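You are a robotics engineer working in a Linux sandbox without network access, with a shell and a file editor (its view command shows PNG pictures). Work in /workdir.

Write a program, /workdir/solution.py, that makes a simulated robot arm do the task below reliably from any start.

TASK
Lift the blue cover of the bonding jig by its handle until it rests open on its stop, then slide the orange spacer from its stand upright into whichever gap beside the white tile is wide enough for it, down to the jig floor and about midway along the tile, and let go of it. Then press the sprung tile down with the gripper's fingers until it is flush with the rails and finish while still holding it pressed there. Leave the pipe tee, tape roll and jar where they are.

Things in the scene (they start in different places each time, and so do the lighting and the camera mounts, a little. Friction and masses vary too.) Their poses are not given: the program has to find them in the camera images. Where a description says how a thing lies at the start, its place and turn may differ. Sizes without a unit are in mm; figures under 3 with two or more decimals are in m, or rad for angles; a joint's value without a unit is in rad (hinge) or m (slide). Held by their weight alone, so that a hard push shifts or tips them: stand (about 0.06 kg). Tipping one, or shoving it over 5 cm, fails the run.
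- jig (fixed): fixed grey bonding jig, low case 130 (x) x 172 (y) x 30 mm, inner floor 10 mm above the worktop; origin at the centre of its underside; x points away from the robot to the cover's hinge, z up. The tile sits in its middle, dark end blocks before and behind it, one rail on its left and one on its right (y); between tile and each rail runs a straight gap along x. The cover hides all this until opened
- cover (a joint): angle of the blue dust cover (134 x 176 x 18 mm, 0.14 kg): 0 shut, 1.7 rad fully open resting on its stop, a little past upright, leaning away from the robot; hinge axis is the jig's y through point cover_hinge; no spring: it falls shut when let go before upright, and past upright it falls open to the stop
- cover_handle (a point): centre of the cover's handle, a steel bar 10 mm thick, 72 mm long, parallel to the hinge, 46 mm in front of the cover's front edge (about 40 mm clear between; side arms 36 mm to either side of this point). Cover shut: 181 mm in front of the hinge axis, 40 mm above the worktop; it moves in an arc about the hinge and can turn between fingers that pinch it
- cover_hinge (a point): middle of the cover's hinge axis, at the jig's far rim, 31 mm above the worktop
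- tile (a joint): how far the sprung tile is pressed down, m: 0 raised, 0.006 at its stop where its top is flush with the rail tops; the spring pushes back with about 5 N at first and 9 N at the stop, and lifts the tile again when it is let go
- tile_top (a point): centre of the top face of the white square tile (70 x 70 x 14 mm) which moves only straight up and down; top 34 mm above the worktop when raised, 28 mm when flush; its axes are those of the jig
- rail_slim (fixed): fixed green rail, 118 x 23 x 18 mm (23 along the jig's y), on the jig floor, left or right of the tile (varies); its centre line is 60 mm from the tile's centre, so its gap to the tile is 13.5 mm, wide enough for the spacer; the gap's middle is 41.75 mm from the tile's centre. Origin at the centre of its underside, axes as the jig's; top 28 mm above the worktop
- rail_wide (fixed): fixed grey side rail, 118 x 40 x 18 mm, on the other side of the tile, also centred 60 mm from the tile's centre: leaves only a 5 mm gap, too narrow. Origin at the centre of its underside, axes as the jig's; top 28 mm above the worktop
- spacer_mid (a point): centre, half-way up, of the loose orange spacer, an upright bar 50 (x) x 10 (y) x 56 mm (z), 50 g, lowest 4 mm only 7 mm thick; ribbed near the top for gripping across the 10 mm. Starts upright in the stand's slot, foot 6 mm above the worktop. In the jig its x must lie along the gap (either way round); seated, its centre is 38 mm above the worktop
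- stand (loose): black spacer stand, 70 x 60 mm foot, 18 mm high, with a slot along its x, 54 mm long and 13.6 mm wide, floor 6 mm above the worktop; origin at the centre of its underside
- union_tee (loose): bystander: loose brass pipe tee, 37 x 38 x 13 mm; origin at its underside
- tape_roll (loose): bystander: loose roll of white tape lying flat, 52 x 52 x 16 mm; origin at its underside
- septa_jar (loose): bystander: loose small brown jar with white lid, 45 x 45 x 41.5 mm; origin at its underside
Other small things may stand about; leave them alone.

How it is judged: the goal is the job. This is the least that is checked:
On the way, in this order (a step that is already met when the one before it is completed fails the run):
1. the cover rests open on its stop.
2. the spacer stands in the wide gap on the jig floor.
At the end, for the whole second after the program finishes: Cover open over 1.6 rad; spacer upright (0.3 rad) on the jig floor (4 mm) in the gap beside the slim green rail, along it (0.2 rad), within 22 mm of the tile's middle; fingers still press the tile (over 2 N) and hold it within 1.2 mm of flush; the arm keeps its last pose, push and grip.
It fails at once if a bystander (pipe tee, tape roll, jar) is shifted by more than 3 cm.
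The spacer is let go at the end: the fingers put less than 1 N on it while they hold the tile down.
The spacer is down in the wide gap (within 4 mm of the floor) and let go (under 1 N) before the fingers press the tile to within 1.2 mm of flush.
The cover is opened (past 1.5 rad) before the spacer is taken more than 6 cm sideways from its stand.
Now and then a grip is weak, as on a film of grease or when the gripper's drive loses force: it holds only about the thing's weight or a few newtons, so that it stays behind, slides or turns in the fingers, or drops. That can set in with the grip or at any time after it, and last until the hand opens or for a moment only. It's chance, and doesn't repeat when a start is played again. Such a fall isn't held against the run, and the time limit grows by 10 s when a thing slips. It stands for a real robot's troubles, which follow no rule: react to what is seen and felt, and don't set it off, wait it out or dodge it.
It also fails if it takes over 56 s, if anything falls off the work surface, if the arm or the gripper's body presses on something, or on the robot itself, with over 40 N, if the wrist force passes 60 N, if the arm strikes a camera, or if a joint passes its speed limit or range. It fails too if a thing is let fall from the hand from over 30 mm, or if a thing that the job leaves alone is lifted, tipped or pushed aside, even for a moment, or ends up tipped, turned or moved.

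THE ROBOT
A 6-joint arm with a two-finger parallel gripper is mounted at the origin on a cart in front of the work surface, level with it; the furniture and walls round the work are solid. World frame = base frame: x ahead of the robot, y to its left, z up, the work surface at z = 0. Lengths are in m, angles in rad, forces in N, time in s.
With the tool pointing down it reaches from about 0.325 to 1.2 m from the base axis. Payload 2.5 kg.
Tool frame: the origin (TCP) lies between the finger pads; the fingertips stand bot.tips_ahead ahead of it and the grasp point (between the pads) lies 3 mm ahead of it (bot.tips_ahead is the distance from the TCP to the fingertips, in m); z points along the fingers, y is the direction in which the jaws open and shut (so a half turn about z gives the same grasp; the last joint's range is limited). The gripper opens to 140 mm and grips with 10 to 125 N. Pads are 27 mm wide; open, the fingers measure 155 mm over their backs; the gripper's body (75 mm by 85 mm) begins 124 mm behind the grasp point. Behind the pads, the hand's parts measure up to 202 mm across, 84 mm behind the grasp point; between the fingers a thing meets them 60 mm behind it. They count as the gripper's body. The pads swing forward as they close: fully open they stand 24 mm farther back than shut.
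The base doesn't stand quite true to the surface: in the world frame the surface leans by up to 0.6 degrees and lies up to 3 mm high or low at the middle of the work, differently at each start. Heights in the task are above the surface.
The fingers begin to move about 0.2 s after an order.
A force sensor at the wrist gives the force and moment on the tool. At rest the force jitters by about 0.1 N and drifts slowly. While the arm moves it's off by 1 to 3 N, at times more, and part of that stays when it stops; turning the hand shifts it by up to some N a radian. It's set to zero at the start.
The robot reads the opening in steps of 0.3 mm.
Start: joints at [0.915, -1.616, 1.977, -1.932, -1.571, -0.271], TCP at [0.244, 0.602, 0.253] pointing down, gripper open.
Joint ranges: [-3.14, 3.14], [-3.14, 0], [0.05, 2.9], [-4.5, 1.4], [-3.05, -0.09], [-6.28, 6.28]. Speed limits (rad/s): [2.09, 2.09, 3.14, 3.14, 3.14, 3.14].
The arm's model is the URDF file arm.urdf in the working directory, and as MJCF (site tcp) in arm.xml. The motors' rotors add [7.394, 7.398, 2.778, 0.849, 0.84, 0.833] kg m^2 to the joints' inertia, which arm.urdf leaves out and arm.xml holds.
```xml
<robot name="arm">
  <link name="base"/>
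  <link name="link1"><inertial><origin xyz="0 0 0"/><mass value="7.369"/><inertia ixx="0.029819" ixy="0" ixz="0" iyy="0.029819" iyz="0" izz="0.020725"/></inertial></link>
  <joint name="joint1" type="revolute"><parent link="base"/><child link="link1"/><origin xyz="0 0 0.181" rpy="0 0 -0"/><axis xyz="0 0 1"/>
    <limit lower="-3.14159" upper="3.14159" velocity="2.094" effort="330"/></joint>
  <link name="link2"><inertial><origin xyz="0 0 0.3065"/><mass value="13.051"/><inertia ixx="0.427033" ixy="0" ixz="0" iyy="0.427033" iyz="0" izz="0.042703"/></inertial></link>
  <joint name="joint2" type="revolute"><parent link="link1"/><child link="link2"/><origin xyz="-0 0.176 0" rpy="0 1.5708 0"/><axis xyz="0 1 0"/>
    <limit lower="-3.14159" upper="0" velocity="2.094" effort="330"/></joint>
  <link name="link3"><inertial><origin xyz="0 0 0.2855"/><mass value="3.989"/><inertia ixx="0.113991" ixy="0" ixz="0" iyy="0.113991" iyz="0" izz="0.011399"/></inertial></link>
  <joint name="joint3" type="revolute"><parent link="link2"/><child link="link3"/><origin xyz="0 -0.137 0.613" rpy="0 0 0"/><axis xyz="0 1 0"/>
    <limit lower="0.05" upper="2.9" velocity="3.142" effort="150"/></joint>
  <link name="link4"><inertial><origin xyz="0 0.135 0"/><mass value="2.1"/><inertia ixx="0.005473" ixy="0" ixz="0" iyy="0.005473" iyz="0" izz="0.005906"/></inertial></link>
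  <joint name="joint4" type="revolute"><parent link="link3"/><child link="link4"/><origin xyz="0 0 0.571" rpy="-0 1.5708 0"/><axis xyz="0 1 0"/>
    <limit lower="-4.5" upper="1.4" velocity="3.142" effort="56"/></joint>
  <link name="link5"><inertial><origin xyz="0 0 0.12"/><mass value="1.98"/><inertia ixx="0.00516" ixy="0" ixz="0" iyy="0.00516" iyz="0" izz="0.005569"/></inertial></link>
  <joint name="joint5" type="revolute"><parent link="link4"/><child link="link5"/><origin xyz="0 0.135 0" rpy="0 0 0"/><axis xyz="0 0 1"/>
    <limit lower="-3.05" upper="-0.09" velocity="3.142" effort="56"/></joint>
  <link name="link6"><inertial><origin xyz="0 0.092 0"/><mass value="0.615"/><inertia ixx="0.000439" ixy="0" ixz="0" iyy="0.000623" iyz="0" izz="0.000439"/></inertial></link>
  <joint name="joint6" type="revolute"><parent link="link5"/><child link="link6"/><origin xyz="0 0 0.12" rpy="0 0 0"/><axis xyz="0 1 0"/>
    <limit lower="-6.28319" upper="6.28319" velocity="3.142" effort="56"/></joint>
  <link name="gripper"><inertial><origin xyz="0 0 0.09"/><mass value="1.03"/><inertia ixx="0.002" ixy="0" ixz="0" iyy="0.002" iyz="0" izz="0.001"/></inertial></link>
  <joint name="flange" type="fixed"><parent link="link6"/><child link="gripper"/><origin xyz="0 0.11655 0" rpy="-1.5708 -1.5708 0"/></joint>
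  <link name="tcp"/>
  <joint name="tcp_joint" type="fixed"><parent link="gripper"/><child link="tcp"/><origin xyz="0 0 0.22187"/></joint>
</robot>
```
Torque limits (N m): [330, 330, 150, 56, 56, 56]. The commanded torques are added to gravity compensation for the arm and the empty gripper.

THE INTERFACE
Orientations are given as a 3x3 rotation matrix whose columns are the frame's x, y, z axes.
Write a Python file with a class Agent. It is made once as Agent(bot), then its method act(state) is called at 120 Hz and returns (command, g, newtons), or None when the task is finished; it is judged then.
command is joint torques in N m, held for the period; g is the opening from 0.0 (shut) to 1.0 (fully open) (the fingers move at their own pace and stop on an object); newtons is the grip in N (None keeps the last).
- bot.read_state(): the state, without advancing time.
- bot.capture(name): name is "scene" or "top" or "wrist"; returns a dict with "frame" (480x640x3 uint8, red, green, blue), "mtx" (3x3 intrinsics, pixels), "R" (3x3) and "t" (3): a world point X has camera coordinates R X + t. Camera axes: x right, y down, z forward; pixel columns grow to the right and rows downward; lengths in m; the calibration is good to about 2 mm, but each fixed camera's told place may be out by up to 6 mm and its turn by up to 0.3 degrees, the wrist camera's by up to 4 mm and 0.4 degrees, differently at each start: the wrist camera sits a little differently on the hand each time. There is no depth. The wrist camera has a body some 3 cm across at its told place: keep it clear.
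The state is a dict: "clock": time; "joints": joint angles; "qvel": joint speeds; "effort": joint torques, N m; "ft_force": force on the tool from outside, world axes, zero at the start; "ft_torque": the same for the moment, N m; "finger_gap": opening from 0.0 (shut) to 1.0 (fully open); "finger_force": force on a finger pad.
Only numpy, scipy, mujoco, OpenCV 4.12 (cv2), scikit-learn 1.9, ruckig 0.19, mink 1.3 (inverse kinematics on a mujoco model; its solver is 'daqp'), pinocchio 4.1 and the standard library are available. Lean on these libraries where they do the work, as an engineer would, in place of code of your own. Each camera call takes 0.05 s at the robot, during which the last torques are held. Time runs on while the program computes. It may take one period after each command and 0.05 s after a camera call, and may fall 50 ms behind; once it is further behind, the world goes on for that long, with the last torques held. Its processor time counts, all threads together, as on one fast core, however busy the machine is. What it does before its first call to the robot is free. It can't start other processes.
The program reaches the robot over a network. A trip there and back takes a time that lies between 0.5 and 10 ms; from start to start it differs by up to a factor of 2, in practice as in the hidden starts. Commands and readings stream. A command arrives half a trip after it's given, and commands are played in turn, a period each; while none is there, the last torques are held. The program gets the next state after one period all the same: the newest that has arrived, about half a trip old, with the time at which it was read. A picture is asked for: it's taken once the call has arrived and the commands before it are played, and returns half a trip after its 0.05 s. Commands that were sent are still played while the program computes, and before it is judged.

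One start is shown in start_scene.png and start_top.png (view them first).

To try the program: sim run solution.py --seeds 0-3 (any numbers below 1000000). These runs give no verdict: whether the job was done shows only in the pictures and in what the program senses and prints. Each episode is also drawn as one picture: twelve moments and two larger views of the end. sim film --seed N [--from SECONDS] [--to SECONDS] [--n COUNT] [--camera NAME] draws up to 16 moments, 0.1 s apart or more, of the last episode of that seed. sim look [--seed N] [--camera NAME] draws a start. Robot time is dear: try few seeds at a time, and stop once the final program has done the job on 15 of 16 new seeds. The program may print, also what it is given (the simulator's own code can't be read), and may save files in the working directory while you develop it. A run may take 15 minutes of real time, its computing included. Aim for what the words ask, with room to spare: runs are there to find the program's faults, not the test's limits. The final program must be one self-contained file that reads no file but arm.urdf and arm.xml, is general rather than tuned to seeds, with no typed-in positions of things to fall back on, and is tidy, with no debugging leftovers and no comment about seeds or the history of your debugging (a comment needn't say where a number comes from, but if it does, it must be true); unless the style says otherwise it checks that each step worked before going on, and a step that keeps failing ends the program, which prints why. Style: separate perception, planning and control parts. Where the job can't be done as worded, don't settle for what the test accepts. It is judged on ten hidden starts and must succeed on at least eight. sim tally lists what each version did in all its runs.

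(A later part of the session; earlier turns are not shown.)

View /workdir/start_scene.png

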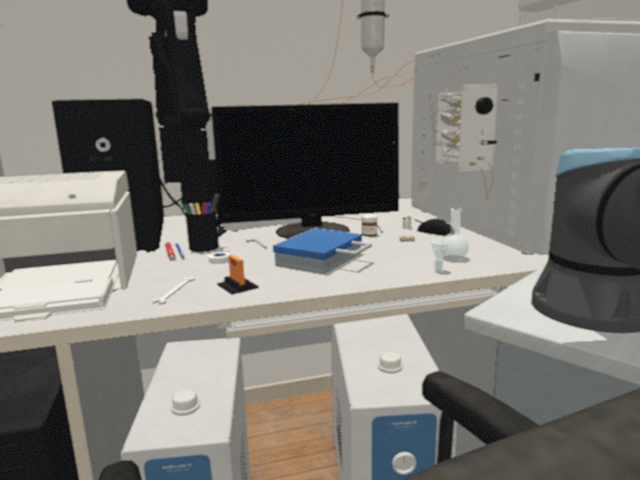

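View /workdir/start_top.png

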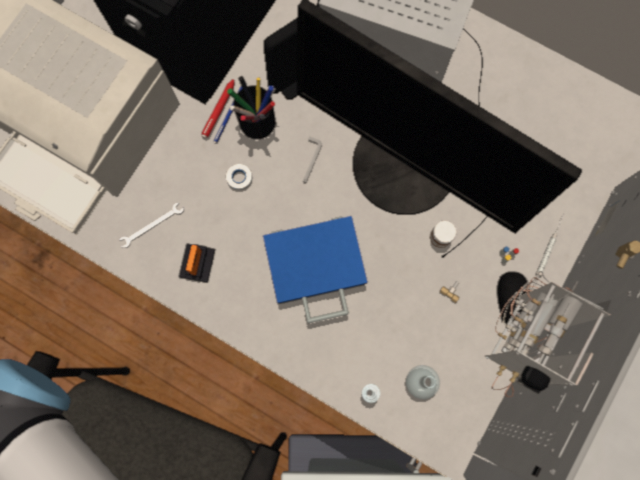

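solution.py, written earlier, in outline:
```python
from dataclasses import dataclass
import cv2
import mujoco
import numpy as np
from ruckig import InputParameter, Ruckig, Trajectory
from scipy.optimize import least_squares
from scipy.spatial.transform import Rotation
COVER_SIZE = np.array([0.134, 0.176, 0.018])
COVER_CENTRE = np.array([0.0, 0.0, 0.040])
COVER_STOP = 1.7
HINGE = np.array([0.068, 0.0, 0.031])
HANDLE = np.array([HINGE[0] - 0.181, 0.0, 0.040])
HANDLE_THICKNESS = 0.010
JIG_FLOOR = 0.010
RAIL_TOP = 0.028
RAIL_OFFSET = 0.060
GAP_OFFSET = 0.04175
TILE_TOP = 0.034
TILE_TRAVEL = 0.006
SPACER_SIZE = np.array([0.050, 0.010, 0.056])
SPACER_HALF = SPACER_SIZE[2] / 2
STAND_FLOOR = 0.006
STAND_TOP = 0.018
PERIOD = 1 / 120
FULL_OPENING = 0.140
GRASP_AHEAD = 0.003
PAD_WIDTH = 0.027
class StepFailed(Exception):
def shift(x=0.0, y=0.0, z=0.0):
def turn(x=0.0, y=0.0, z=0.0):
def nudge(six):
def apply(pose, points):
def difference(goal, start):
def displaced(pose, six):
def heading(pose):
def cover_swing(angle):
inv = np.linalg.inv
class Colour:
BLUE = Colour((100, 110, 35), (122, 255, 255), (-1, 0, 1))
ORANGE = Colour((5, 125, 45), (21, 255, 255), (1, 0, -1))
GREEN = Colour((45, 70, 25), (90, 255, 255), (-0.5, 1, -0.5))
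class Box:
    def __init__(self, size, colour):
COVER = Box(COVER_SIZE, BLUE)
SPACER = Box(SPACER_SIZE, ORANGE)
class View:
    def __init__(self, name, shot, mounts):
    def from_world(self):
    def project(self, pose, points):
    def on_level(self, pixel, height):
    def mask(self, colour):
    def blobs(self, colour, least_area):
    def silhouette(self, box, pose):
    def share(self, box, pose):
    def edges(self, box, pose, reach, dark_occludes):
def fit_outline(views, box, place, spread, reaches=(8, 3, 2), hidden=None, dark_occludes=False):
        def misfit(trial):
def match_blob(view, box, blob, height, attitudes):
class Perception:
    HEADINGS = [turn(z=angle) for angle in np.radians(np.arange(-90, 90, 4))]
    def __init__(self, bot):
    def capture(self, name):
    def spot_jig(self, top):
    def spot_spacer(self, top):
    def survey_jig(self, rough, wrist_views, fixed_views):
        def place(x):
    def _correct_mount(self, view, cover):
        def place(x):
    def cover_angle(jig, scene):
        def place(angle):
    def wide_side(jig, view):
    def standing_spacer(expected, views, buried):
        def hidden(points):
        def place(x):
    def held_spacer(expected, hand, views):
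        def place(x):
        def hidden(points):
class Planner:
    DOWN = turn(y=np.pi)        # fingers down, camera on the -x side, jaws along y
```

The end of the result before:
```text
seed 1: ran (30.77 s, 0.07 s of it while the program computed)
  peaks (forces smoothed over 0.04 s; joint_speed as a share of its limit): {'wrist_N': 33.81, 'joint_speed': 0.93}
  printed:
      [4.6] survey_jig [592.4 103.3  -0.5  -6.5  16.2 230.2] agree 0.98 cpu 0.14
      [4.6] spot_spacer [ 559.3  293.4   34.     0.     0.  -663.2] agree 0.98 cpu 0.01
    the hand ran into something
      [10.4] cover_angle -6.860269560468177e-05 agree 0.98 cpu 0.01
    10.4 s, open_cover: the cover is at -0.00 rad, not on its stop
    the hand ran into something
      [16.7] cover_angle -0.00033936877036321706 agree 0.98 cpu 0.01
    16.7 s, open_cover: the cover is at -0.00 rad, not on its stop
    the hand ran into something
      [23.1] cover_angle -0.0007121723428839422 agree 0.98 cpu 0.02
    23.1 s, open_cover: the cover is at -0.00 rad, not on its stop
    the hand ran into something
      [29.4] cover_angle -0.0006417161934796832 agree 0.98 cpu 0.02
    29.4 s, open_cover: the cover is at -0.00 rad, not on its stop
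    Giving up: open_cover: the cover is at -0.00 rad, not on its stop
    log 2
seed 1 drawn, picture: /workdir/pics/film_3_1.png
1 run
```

```bash
cd /workdir; cat > lg.py <<'E'
import pickle,sys,numpy as np
np.set_printoptions(precision=2,suppress=True,linewidth=190)
L,P,res,m=pickle.load(open(f'd/r{sys.argv[1]}.pkl','rb'))
a,b,k=float(sys.argv[2]),float(sys.argv[3]),int(sys.argv[4])
for r in L[(L[:,0]>a)&(L[:,0]<b)][::k]: print('%.2f'%r[0],r[1:4]*1e3,r[4:7]*1e3,r[7:10],'%.1f %.1f'%(r[10]*1e3,r[11]))
v=abs(np.diff(L[:,12:],axis=0))/np.maximum(np.diff(L[:,:1],axis=0),1/120); print(v.max(0),L[v.argmax(0),0])
E
python lg.py 2 5.5 9 5; python -c "
import pickle;from solution import *
L,P,res,m=pickle.load(open('d/r2.pkl','rb'))
for k in m: print(k,difference(m[k],np.eye(4))*1e3)"
```

View /workdir/pics/film_3_1.png

```text
5.51 [484.01  78.34  94.3 ] [-0.15 -0.02 -0.11] [1.25 1.51 0.64] 34.1 0.0
5.55 [483.92  78.33  93.57] [-0.08 -0.01 -0.09] [1.64 1.49 1.29] 34.1 0.0
5.59 [483.83  78.31  91.75] [-0.01 -0.01 -0.05] [1.33 2.09 1.2 ] 34.1 0.0
5.63 [483.73  78.29  88.55] [ 0.04 -0.02  0.01] [1.52 2.28 1.47] 34.1 0.0
5.67 [483.66  78.25  84.01] [ 0.04 -0.01  0.06] [1.45 1.83 0.82] 34.1 0.0
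5.72 [483.55  78.19  78.39] [ 0.06 -0.    0.12] [ 0.4   1.62 -0.54] 34.1 0.0
5.76 [483.47  78.15  72.25] [ 0.06 -0.01  0.15] [ 0.69  2.14 -0.36] 34.1 0.0
5.80 [483.39  78.08  66.03] [0.04 0.01 0.11] [ 1.44  1.69 -0.35] 34.1 0.0
5.84 [483.3   78.03  59.95] [0.04 0.01 0.09] [ 1.34  1.75 -0.41] 34.1 0.0
5.88 [483.21  77.98  54.41] [0.04 0.01 0.1 ] [ 1.02  1.68 -1.33] 34.1 0.0
5.92 [483.16  77.95  49.97] [0.02 0.   0.06] [ 0.48  2.13 -2.18] 34.1 0.0
5.97 [483.15  77.93  46.93] [-0.01  0.   -0.01] [ 0.3   1.36 -1.58] 34.1 0.0
6.01 [483.12  77.92  45.23] [-0.01 -0.   -0.05] [ 0.88  1.53 -0.82] 34.1 0.0
6.05 [483.13  77.91  44.59] [-0.03  0.   -0.11] [ 1.35  1.36 -0.34] 34.1 0.0
6.09 [483.13  77.9   44.49] [-0.04  0.01 -0.14] [ 1.32  1.62 -0.09] 34.1 0.0
6.13 [483.14  77.89  44.48] [-0.04  0.02 -0.13] [ 1.42  1.65 -0.01] 34.1 0.0
6.17 [483.11  77.9   44.42] [-0.01  0.01 -0.08] [ 1.16  1.59 -0.  ] 34.1 0.0
6.22 [483.08  77.91  44.37] [ 0.02 -0.   -0.03] [1.17 1.67 0.08] 34.1 0.0
6.26 [483.08  77.91  44.35] [ 0.02 -0.01 -0.01] [1.13 1.66 0.01] 34.1 0.0
6.30 [483.08  77.91  44.33] [ 0.01 -0.01  0.01] [ 1.09  1.6  -0.06] 34.1 0.0
6.34 [483.09  77.91  44.33] [ 0.   -0.01  0.01] [ 0.95  1.64 -0.05] 26.1 0.0
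6.38 [483.09  77.92  44.33] [ 0.01 -0.02  0.01] [1.08 1.62 0.  ] 16.0 0.0
6.42 [483.87  78.01  44.72] [-0.78 -0.1  -0.38] [4.65 4.2  3.11] 8.6 24.3
6.47 [483.71  78.11  44.59] [-0.62 -0.21 -0.25] [ 5.84  1.57 -2.4 ] 8.6 24.2
6.51 [483.8   78.06  44.63] [-0.7  -0.15 -0.28] [ 3.25  2.55 -0.98] 8.6 24.2
6.55 [483.77  78.08  44.6 ] [-0.67 -0.17 -0.25] [ 4.72  2.42 -1.39] 8.6 24.2
6.59 [483.77  78.07  44.69] [-0.67 -0.16 -0.23] [ 4.61  2.45 -1.66] 8.6 24.2
6.63 [483.79  78.07  45.13] [-0.66 -0.16 -0.23] [ 4.91  2.47 -1.79] 8.6 24.2
6.67 [483.83  78.09  46.14] [-0.63 -0.15 -0.22] [ 4.77  2.18 -2.18] 8.6 24.2
6.72 [483.91  78.1   47.84] [-0.58 -0.12 -0.22] [ 4.68  1.58 -2.16] 8.6 24.2
6.76 [484.03  78.13  50.2 ] [-0.51 -0.1  -0.19] [ 6.    2.21 -2.79] 8.6 24.1
6.80 [484.31  78.19  53.27] [-0.48 -0.07 -0.18] [ 6.54  3.46 -4.22] 8.6 24.2
6.84 [484.74  78.29  57.04] [-0.47 -0.05 -0.18] [ 6.37  3.06 -4.85] 8.6 24.2
6.88 [485.35  78.43  61.48] [-0.47 -0.03 -0.19] [ 7.61  2.26 -4.24] 8.6 24.3
6.92 [486.2   78.62  66.58] [-0.46  0.01 -0.18] [ 6.39  2.92 -3.84] 8.6 24.4
6.97 [487.35  78.87  72.34] [-0.47  0.05 -0.2 ] [ 5.91  2.7  -3.13] 8.6 24.4
7.01 [488.81  79.23  78.53] [-0.51  0.06 -0.22] [ 7.95  2.43 -3.95] 8.6 24.5
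7.05 [490.59  79.63  84.92] [-0.57  0.09 -0.24] [10.59  2.59 -4.33] 8.6 24.5
7.09 [492.63  80.1   91.29] [-0.65  0.11 -0.26] [10.26  2.66 -4.34] 8.6 24.6
7.13 [494.9   80.63  97.57] [-0.75  0.12 -0.29] [10.24  3.06 -4.36] 8.6 24.7
7.17 [497.42  81.22 103.78] [-0.86  0.12 -0.32] [11.24  2.06 -8.25] 8.6 24.7
7.22 [500.19  81.86 109.91] [-1.01  0.13 -0.36] [14.73  2.08 -8.46] 8.6 24.7
7.26 [503.23  82.57 115.94] [-1.21  0.11 -0.42] [17.02  1.27 -9.91] 8.6 24.6
7.30 [506.46  83.33 121.84] [-1.39  0.09 -0.46] [ 19.28   0.29 -13.06] 8.6 24.5
7.34 [509.92  84.13 127.58] [-1.98 -0.01 -1.11] [ 22.2    1.86 -10.23] 8.6 24.4
7.38 [511.09  84.43 129.41] [-2.07 -0.05 -1.06] [ 23.79   1.06 -13.44] 8.6 24.4
7.42 [511.05  84.42 129.39] [-1.94 -0.01 -0.86] [ 24.34   1.36 -16.  ] 8.6 24.3
7.47 [510.87  84.39 129.12] [-1.75  0.02 -0.6 ] [ 25.46   1.16 -16.91] 8.6 24.2
7.51 [510.72  84.36 128.93] [-1.61  0.04 -0.4 ] [ 26.33   1.32 -17.67] 8.6 24.2
7.55 [510.66  84.35 128.86] [-1.55  0.05 -0.33] [ 27.3    1.42 -18.15] 8.6 24.1
7.59 [510.64  84.36 128.86] [-1.52  0.05 -0.34] [ 28.68   1.44 -19.23] 8.6 24.1
7.63 [510.13  84.34 128.71] [-1.01  0.06 -0.18] [2.28 1.69 1.49] 14.4 0.0
7.67 [508.07  84.33 127.92] [1.05 0.08 0.61] [0.88 0.56 0.05] 24.9 0.0
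7.72 [506.29  84.34 127.25] [2.82 0.06 1.28] [0.58 1.48 0.32] 33.2 0.0
7.76 [505.42  84.34 126.97] [3.7  0.06 1.59] [0.8  1.   0.27] 34.1 0.0
7.80 [505.21  84.35 127.49] [3.84 0.04 1.65] [ 0.56  1.33 -0.52] 34.1 0.0
7.84 [505.25  84.31 129.61] [3.57 0.04 1.55] [ 0.46  2.4  -1.45] 34.1 0.0
7.88 [505.26  84.23 134.15] [3.08 0.02 1.31] [ 1.23  1.97 -2.73] 34.1 0.0
7.92 [505.07  84.08 141.23] [2.51 0.02 0.95] [ 0.73  0.79 -0.43] 34.1 0.0
7.97 [504.68  83.91 149.95] [1.96 0.02 0.62] [ 1.63  2.26 -0.12] 34.1 0.0
8.01 [504.13  83.7  159.36] [1.48 0.02 0.34] [-0.09  2.3   1.32] 34.1 0.0
8.05 [503.49  83.52 168.51] [1.11 0.02 0.22] [-0.31  2.73  0.11] 34.1 0.0
8.09 [502.91  83.34 176.58] [0.79 0.02 0.13] [0.39 1.86 1.92] 34.1 0.0
8.13 [502.47  83.22 182.67] [0.56 0.01 0.08] [1.08 1.72 2.9 ] 34.1 0.0
8.18 [502.22  83.15 186.16] [ 0.4  -0.    0.15] [0.68 1.34 2.4 ] 34.1 0.0
8.22 [502.13  83.12 187.52] [0.32 0.   0.29] [0.84 1.88 0.85] 34.1 0.0
8.26 [502.18  83.12 187.78] [ 0.24 -0.    0.35] [0.66 1.64 0.44] 34.1 0.0
8.30 [502.24  83.11 187.81] [0.18 0.   0.33] [0.68 1.74 0.38] 34.1 0.0
8.34 [502.35  83.13 187.88] [0.14 0.   0.23] [0.52 1.37 0.17] 34.1 0.0
8.38 [502.7   83.21 187.83] [ 0.11 -0.    0.13] [-0.04  1.51  0.87] 34.1 0.0
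8.43 [503.56  83.39 187.56] [0.06 0.   0.05] [0.19 1.62 0.74] 34.1 0.0
8.47 [505.05  83.72 186.97] [ 0.02  0.01 -0.  ] [ 0.23  1.64 -0.14] 34.1 0.0
8.51 [507.14  84.2  186.06] [-0.    0.01 -0.01] [0.37 1.65 0.19] 34.1 0.0
8.55 [509.88  84.83 184.85] [-0.02  0.01 -0.01] [-0.38  2.57  0.4 ] 34.1 0.0
8.59 [513.24  85.61 183.38] [-0.04  0.01 -0.01] [-0.26  3.03 -0.23] 34.1 0.0
8.63 [517.09  86.5  181.7 ] [-0.06  0.   -0.02] [0.49 2.84 0.24] 34.1 0.0
8.68 [521.18  87.45 179.87] [-0.06  0.01 -0.  ] [ 0.27  2.26 -1.33] 34.1 0.0
8.72 [525.32  88.42 178.05] [-0.05  0.   -0.02] [ 0.78  2.45 -0.54] 34.1 0.0
8.76 [529.45  89.38 176.22] [-0.04 -0.   -0.02] [ 2.21  2.56 -0.18] 34.1 0.0
8.80 [533.58  90.36 174.37] [-0.01 -0.01 -0.01] [1.55 2.31 0.02] 34.1 0.0
8.84 [537.72  91.33 172.53] [ 0.01 -0.02 -0.01] [1.5  1.92 0.49] 34.1 0.0
8.88 [541.86  92.28 170.69] [ 0.01 -0.   -0.  ] [ 0.53  2.48 -0.36] 34.1 0.0
8.93 [546.02  93.25 168.86] [ 0.01 -0.   -0.01] [-0.5   4.13 -0.85] 34.1 0.0
8.97 [550.17  94.21 167.02] [ 0.01 -0.   -0.01] [ 0.21  3.03 -0.14] 34.1 0.0
[1.35 1.11 1.02 1.09 0.8  2.93] [1.42 2.48 2.48 2.49 1.45 1.38]
top [-5.61442993  0.69000353 16.94774033 -2.26627324 -1.49584511  3.68207057]
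scene [-0.67006525  2.99428428 32.66379086 -0.53162202 -1.26061422  4.18672486]
wrist [-3.03670728  1.30585346  2.62678004  0.47805766  1.18858106  2.84265306]
```

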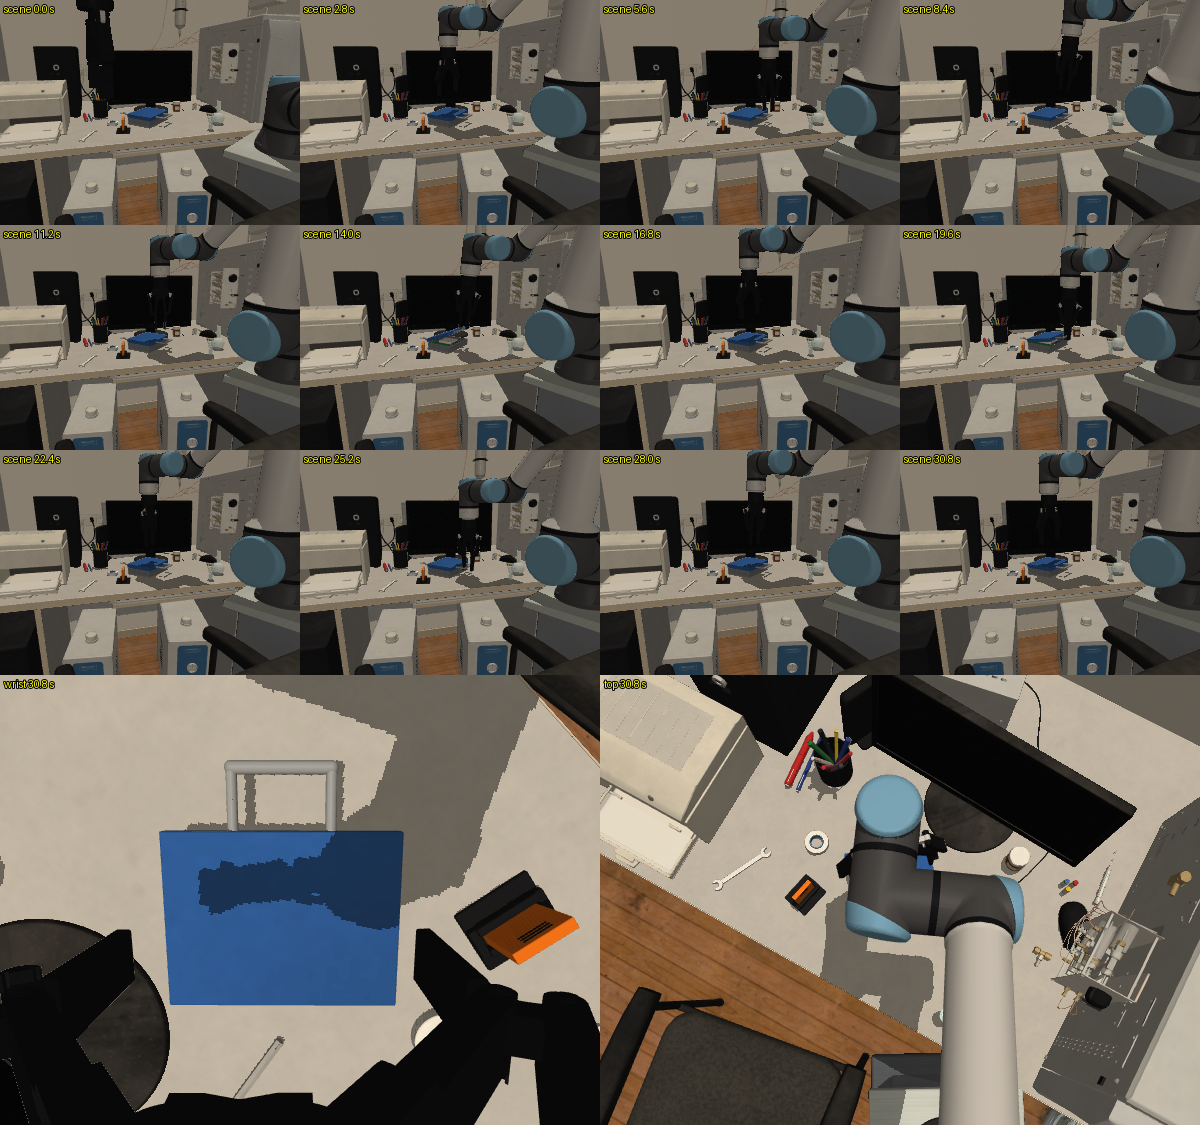

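```bash
cd /workdir; cat > an.py <<'E'
import pickle;from solution import *
from scipy.ndimage import map_coordinates
np.set_printoptions(precision=2,suppress=True,linewidth=190)
L,P,res,m=pickle.load(open('d/r2.pkl','rb'))
f=P[3][1]['frame']
print(f[230,205:232].T if 0 else '')
v=View('wrist',P[3][1],m); pose=res[0][2]@shift(*COVER_CENTRE)
px=v.project(pose,COVER.corners); print(px)
r=int(px[:,1].mean())+30;
for c in (int(px[[5,7],0].min()),int(px[[5,7],0].max())): print(f[r-3:r+3,c-8:c+8].mean(0).T)
P0=pickle.load(open('d/c0.pkl','rb'))[1]
allv=[p[1] for p in P[2:5]]+[p[1] for p in P0 if p[0]=='wrist'][2:]
def edges(view,pose,gam,reach=3):
    pts,pix,n=view.edges(COVER,pose,reach,True)
    s=np.arange(-3.5,3.6,.25); g=(pix[:,None]+s[:,None]*n[:,None]).astype('f4')
    lin=((view.rgb/255.)**gam).astype('f4'); pr=cv2.remap(lin,g,None,cv2.INTER_LINEAR)@np.array([-1,0,1.])
    w=(pr-pr[:,-1:])/(pr[:,:1]-pr[:,-1:]); e=s[0]+.25*np.trapezoid(w,axis=1)
    return pts,pix+e[:,None]*n,n
for name,vs in(('3',allv[:3]),('all',allv)):
 for gam in(1,2.2):
  for free in('','b','d','bd','bf'):
    V=[View('wrist',s,m) for s in vs]; m0=dict(m); E=[edges(v,pose,gam) for v in V]
    sp=np.r_[[.01,.01,.003,.007,.007,.02],[.003]*3,[.005]*3,2 if 'b' in free else 0,[.03 if 'd' in free else 0]*2,.02 if 'f' in free else 0]
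    def R(x):
        y=x*sp; mm={'wrist':np.diag([1+y[15],1+y[15],1,1])@nudge(y[6:12])}; o=[]
        for v,(a,b,n) in zip(V,E):
            v.mounts=mm; o.append(((v.project(pose@nudge(y),a*[1+y[13],1+y[14],1])-b)*n).sum(1)+y[12])
        return np.r_[np.concatenate(o)/.15,x]
    r=least_squares(R,np.zeros(16),loss='soft_l1'); y=r.x*sp
    print(name,gam,free.ljust(2),difference(pose@nudge(y),np.eye(4))*1e3,y[6:12]*1e3,y[12].round(2),y[13:]*[134,176,100],np.median(abs(r.fun[:-16])).round(3)*.15)
E
python an.py
```

```text

[[153.72 144.92]
 [143.92 145.87]
 [418.44 149.19]
 [424.66 150.4 ]
 [165.06 332.42]
 [156.78 343.61]
 [406.72 335.56]
 [411.73 346.87]]
[[197.5  197.83 193.83 175.17 124.33  72.83  62.33  64.    63.67  64.17  63.5   63.83  64.33  65.    65.67  64.33]
 [191.33 191.33 188.83 173.33 139.17 115.67 113.17 114.17 114.17 113.83 114.   114.17 114.17 114.   114.5  114.33]
 [180.33 180.67 179.33 175.33 170.33 170.5  170.33 171.17 170.83 170.67 170.5  170.67 170.83 170.83 171.33 170.83]]
[[ 70.17  71.5   71.5   71.83  72.    72.    73.67  72.    72.17  73.17  73.17  74.33  72.83  80.33 124.17 169.67]
 [110.5  110.83 111.17 111.33 111.5  111.5  111.67 111.   111.5  112.   111.83 112.33 110.67 111.67 133.83 166.5 ]
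 [161.5  161.67 161.83 161.33 161.67 161.17 161.67 160.83 160.83 161.17 161.33 161.5  161.   158.17 158.33 166.  ]]
3 1    [593.06 103.7   39.29  -4.81  16.98 232.71] [-2.51  0.88  2.08 -0.96 -0.36  4.78] 0.0 [0. 0. 0.] 0.14459999999999998
3 1 b  [592.88 103.58  39.54  -0.55  11.39 225.02] [-2.98  0.02 -0.46 -3.15  1.59 -3.24] -1.03 [0. 0. 0.] 0.07139999999999999
3 1 d  [592.86 103.68  39.79  -0.8   13.61 224.6 ] [-2.84  0.61 -3.1  -0.73  1.43 -3.64] -0.0 [-2.61 -2.97  0.  ] 0.07965
3 1 bd [592.85 103.61  39.67  -0.48  11.9  223.9 ] [-3.01  0.16 -1.62 -2.46  1.82 -4.35] -0.76 [-0.93 -1.09  0.  ] 0.0768
3 1 bf [592.88 103.59  39.54  -0.56  11.4  225.3 ] [-2.95  0.03 -0.2  -3.11  1.53 -2.98] -1.05 [0.  0.  0.1] 0.07185
3 2.2    [593.05 103.72  39.26  -4.36  15.11 234.3 ] [-2.21  1.06  1.48 -0.82 -1.22  6.05] 0.0 [0. 0. 0.] 0.1419
3 2.2 b  [592.88 103.61  39.42  -0.39  10.74 225.36] [-2.92  0.16 -0.79 -3.15  1.35 -3.07] -0.91 [0. 0. 0.] 0.09075
3 2.2 d  [592.9  103.69  39.54  -0.97  12.51 226.46] [-2.73  0.7  -2.22 -1.15  0.88 -1.8 ] 0.0 [-1.92 -2.06  0.  ] 0.09135
3 2.2 bd [592.9  103.61  39.37  -0.4   10.78 225.92] [-2.88  0.2  -0.59 -3.06  1.19 -2.49] -0.8 [-0.07  0.02  0.  ] 0.08594999999999998
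3 2.2 bf [592.9  103.63  39.44  -0.52  10.8  226.36] [-2.85  0.2   0.36 -2.99  1.15 -2.07] -1.0 [0.   0.   0.44] 0.08685
all 1    [592.94 103.51  39.67  -3.85  12.02 225.05] [-3.26  1.41  2.23  1.24  2.32 -2.8 ] 0.0 [0. 0. 0.] 0.17129999999999998
all 1 b  [592.82 103.56  40.04  -1.95   8.94 225.68] [-2.81  1.17 -0.02  0.66  1.28 -2.59] -0.95 [0. 0. 0.] 0.0975
all 1 d  [592.8  103.58  39.92  -2.44  10.88 225.04] [-2.7   1.13 -1.08  0.72  1.09 -3.23] -0.0 [-1.77 -1.86  0.  ] 0.10215
all 1 bd [592.8  103.58  39.99  -2.33  10.5  225.17] [-2.72  1.13 -0.87  0.72  1.13 -3.11] -0.23 [-1.39 -1.46  0.  ] 0.0975
all 1 bf [592.81 103.57  40.07  -1.85   9.15 225.83] [-2.85  1.13  2.36  0.61  1.49 -2.49] -1.17 [0.   0.   0.93] 0.09435
all 2.2    [592.94 103.51  39.63  -2.63  11.67 225.86] [-3.08  1.32  1.58  0.7   1.79 -2.17] 0.0 [0. 0. 0.] 0.15674999999999997
all 2.2 b  [592.85 103.54  39.96  -1.3    9.16 226.12] [-2.79  1.11 -0.18  0.19  1.2  -2.24] -0.78 [0. 0. 0.] 0.09494999999999999
all 2.2 d  [592.84 103.56  39.83  -1.43  10.45 225.65] [-2.69  1.22 -0.99  0.61  0.99 -2.67] -0.0 [-1.44 -1.43  0.  ] 0.10409999999999998
all 2.2 bd [592.84 103.55  39.86  -1.35  10.12 225.76] [-2.71  1.22 -0.85  0.58  1.02 -2.57] -0.15 [-1.18 -1.16  0.  ] 0.10319999999999999
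all 2.2 bf [592.83 103.56  40.01  -1.24   9.28 226.04] [-2.81  1.08  2.58  0.22  1.36 -2.32] -1.04 [0.   0.   1.08] 0.0921
```

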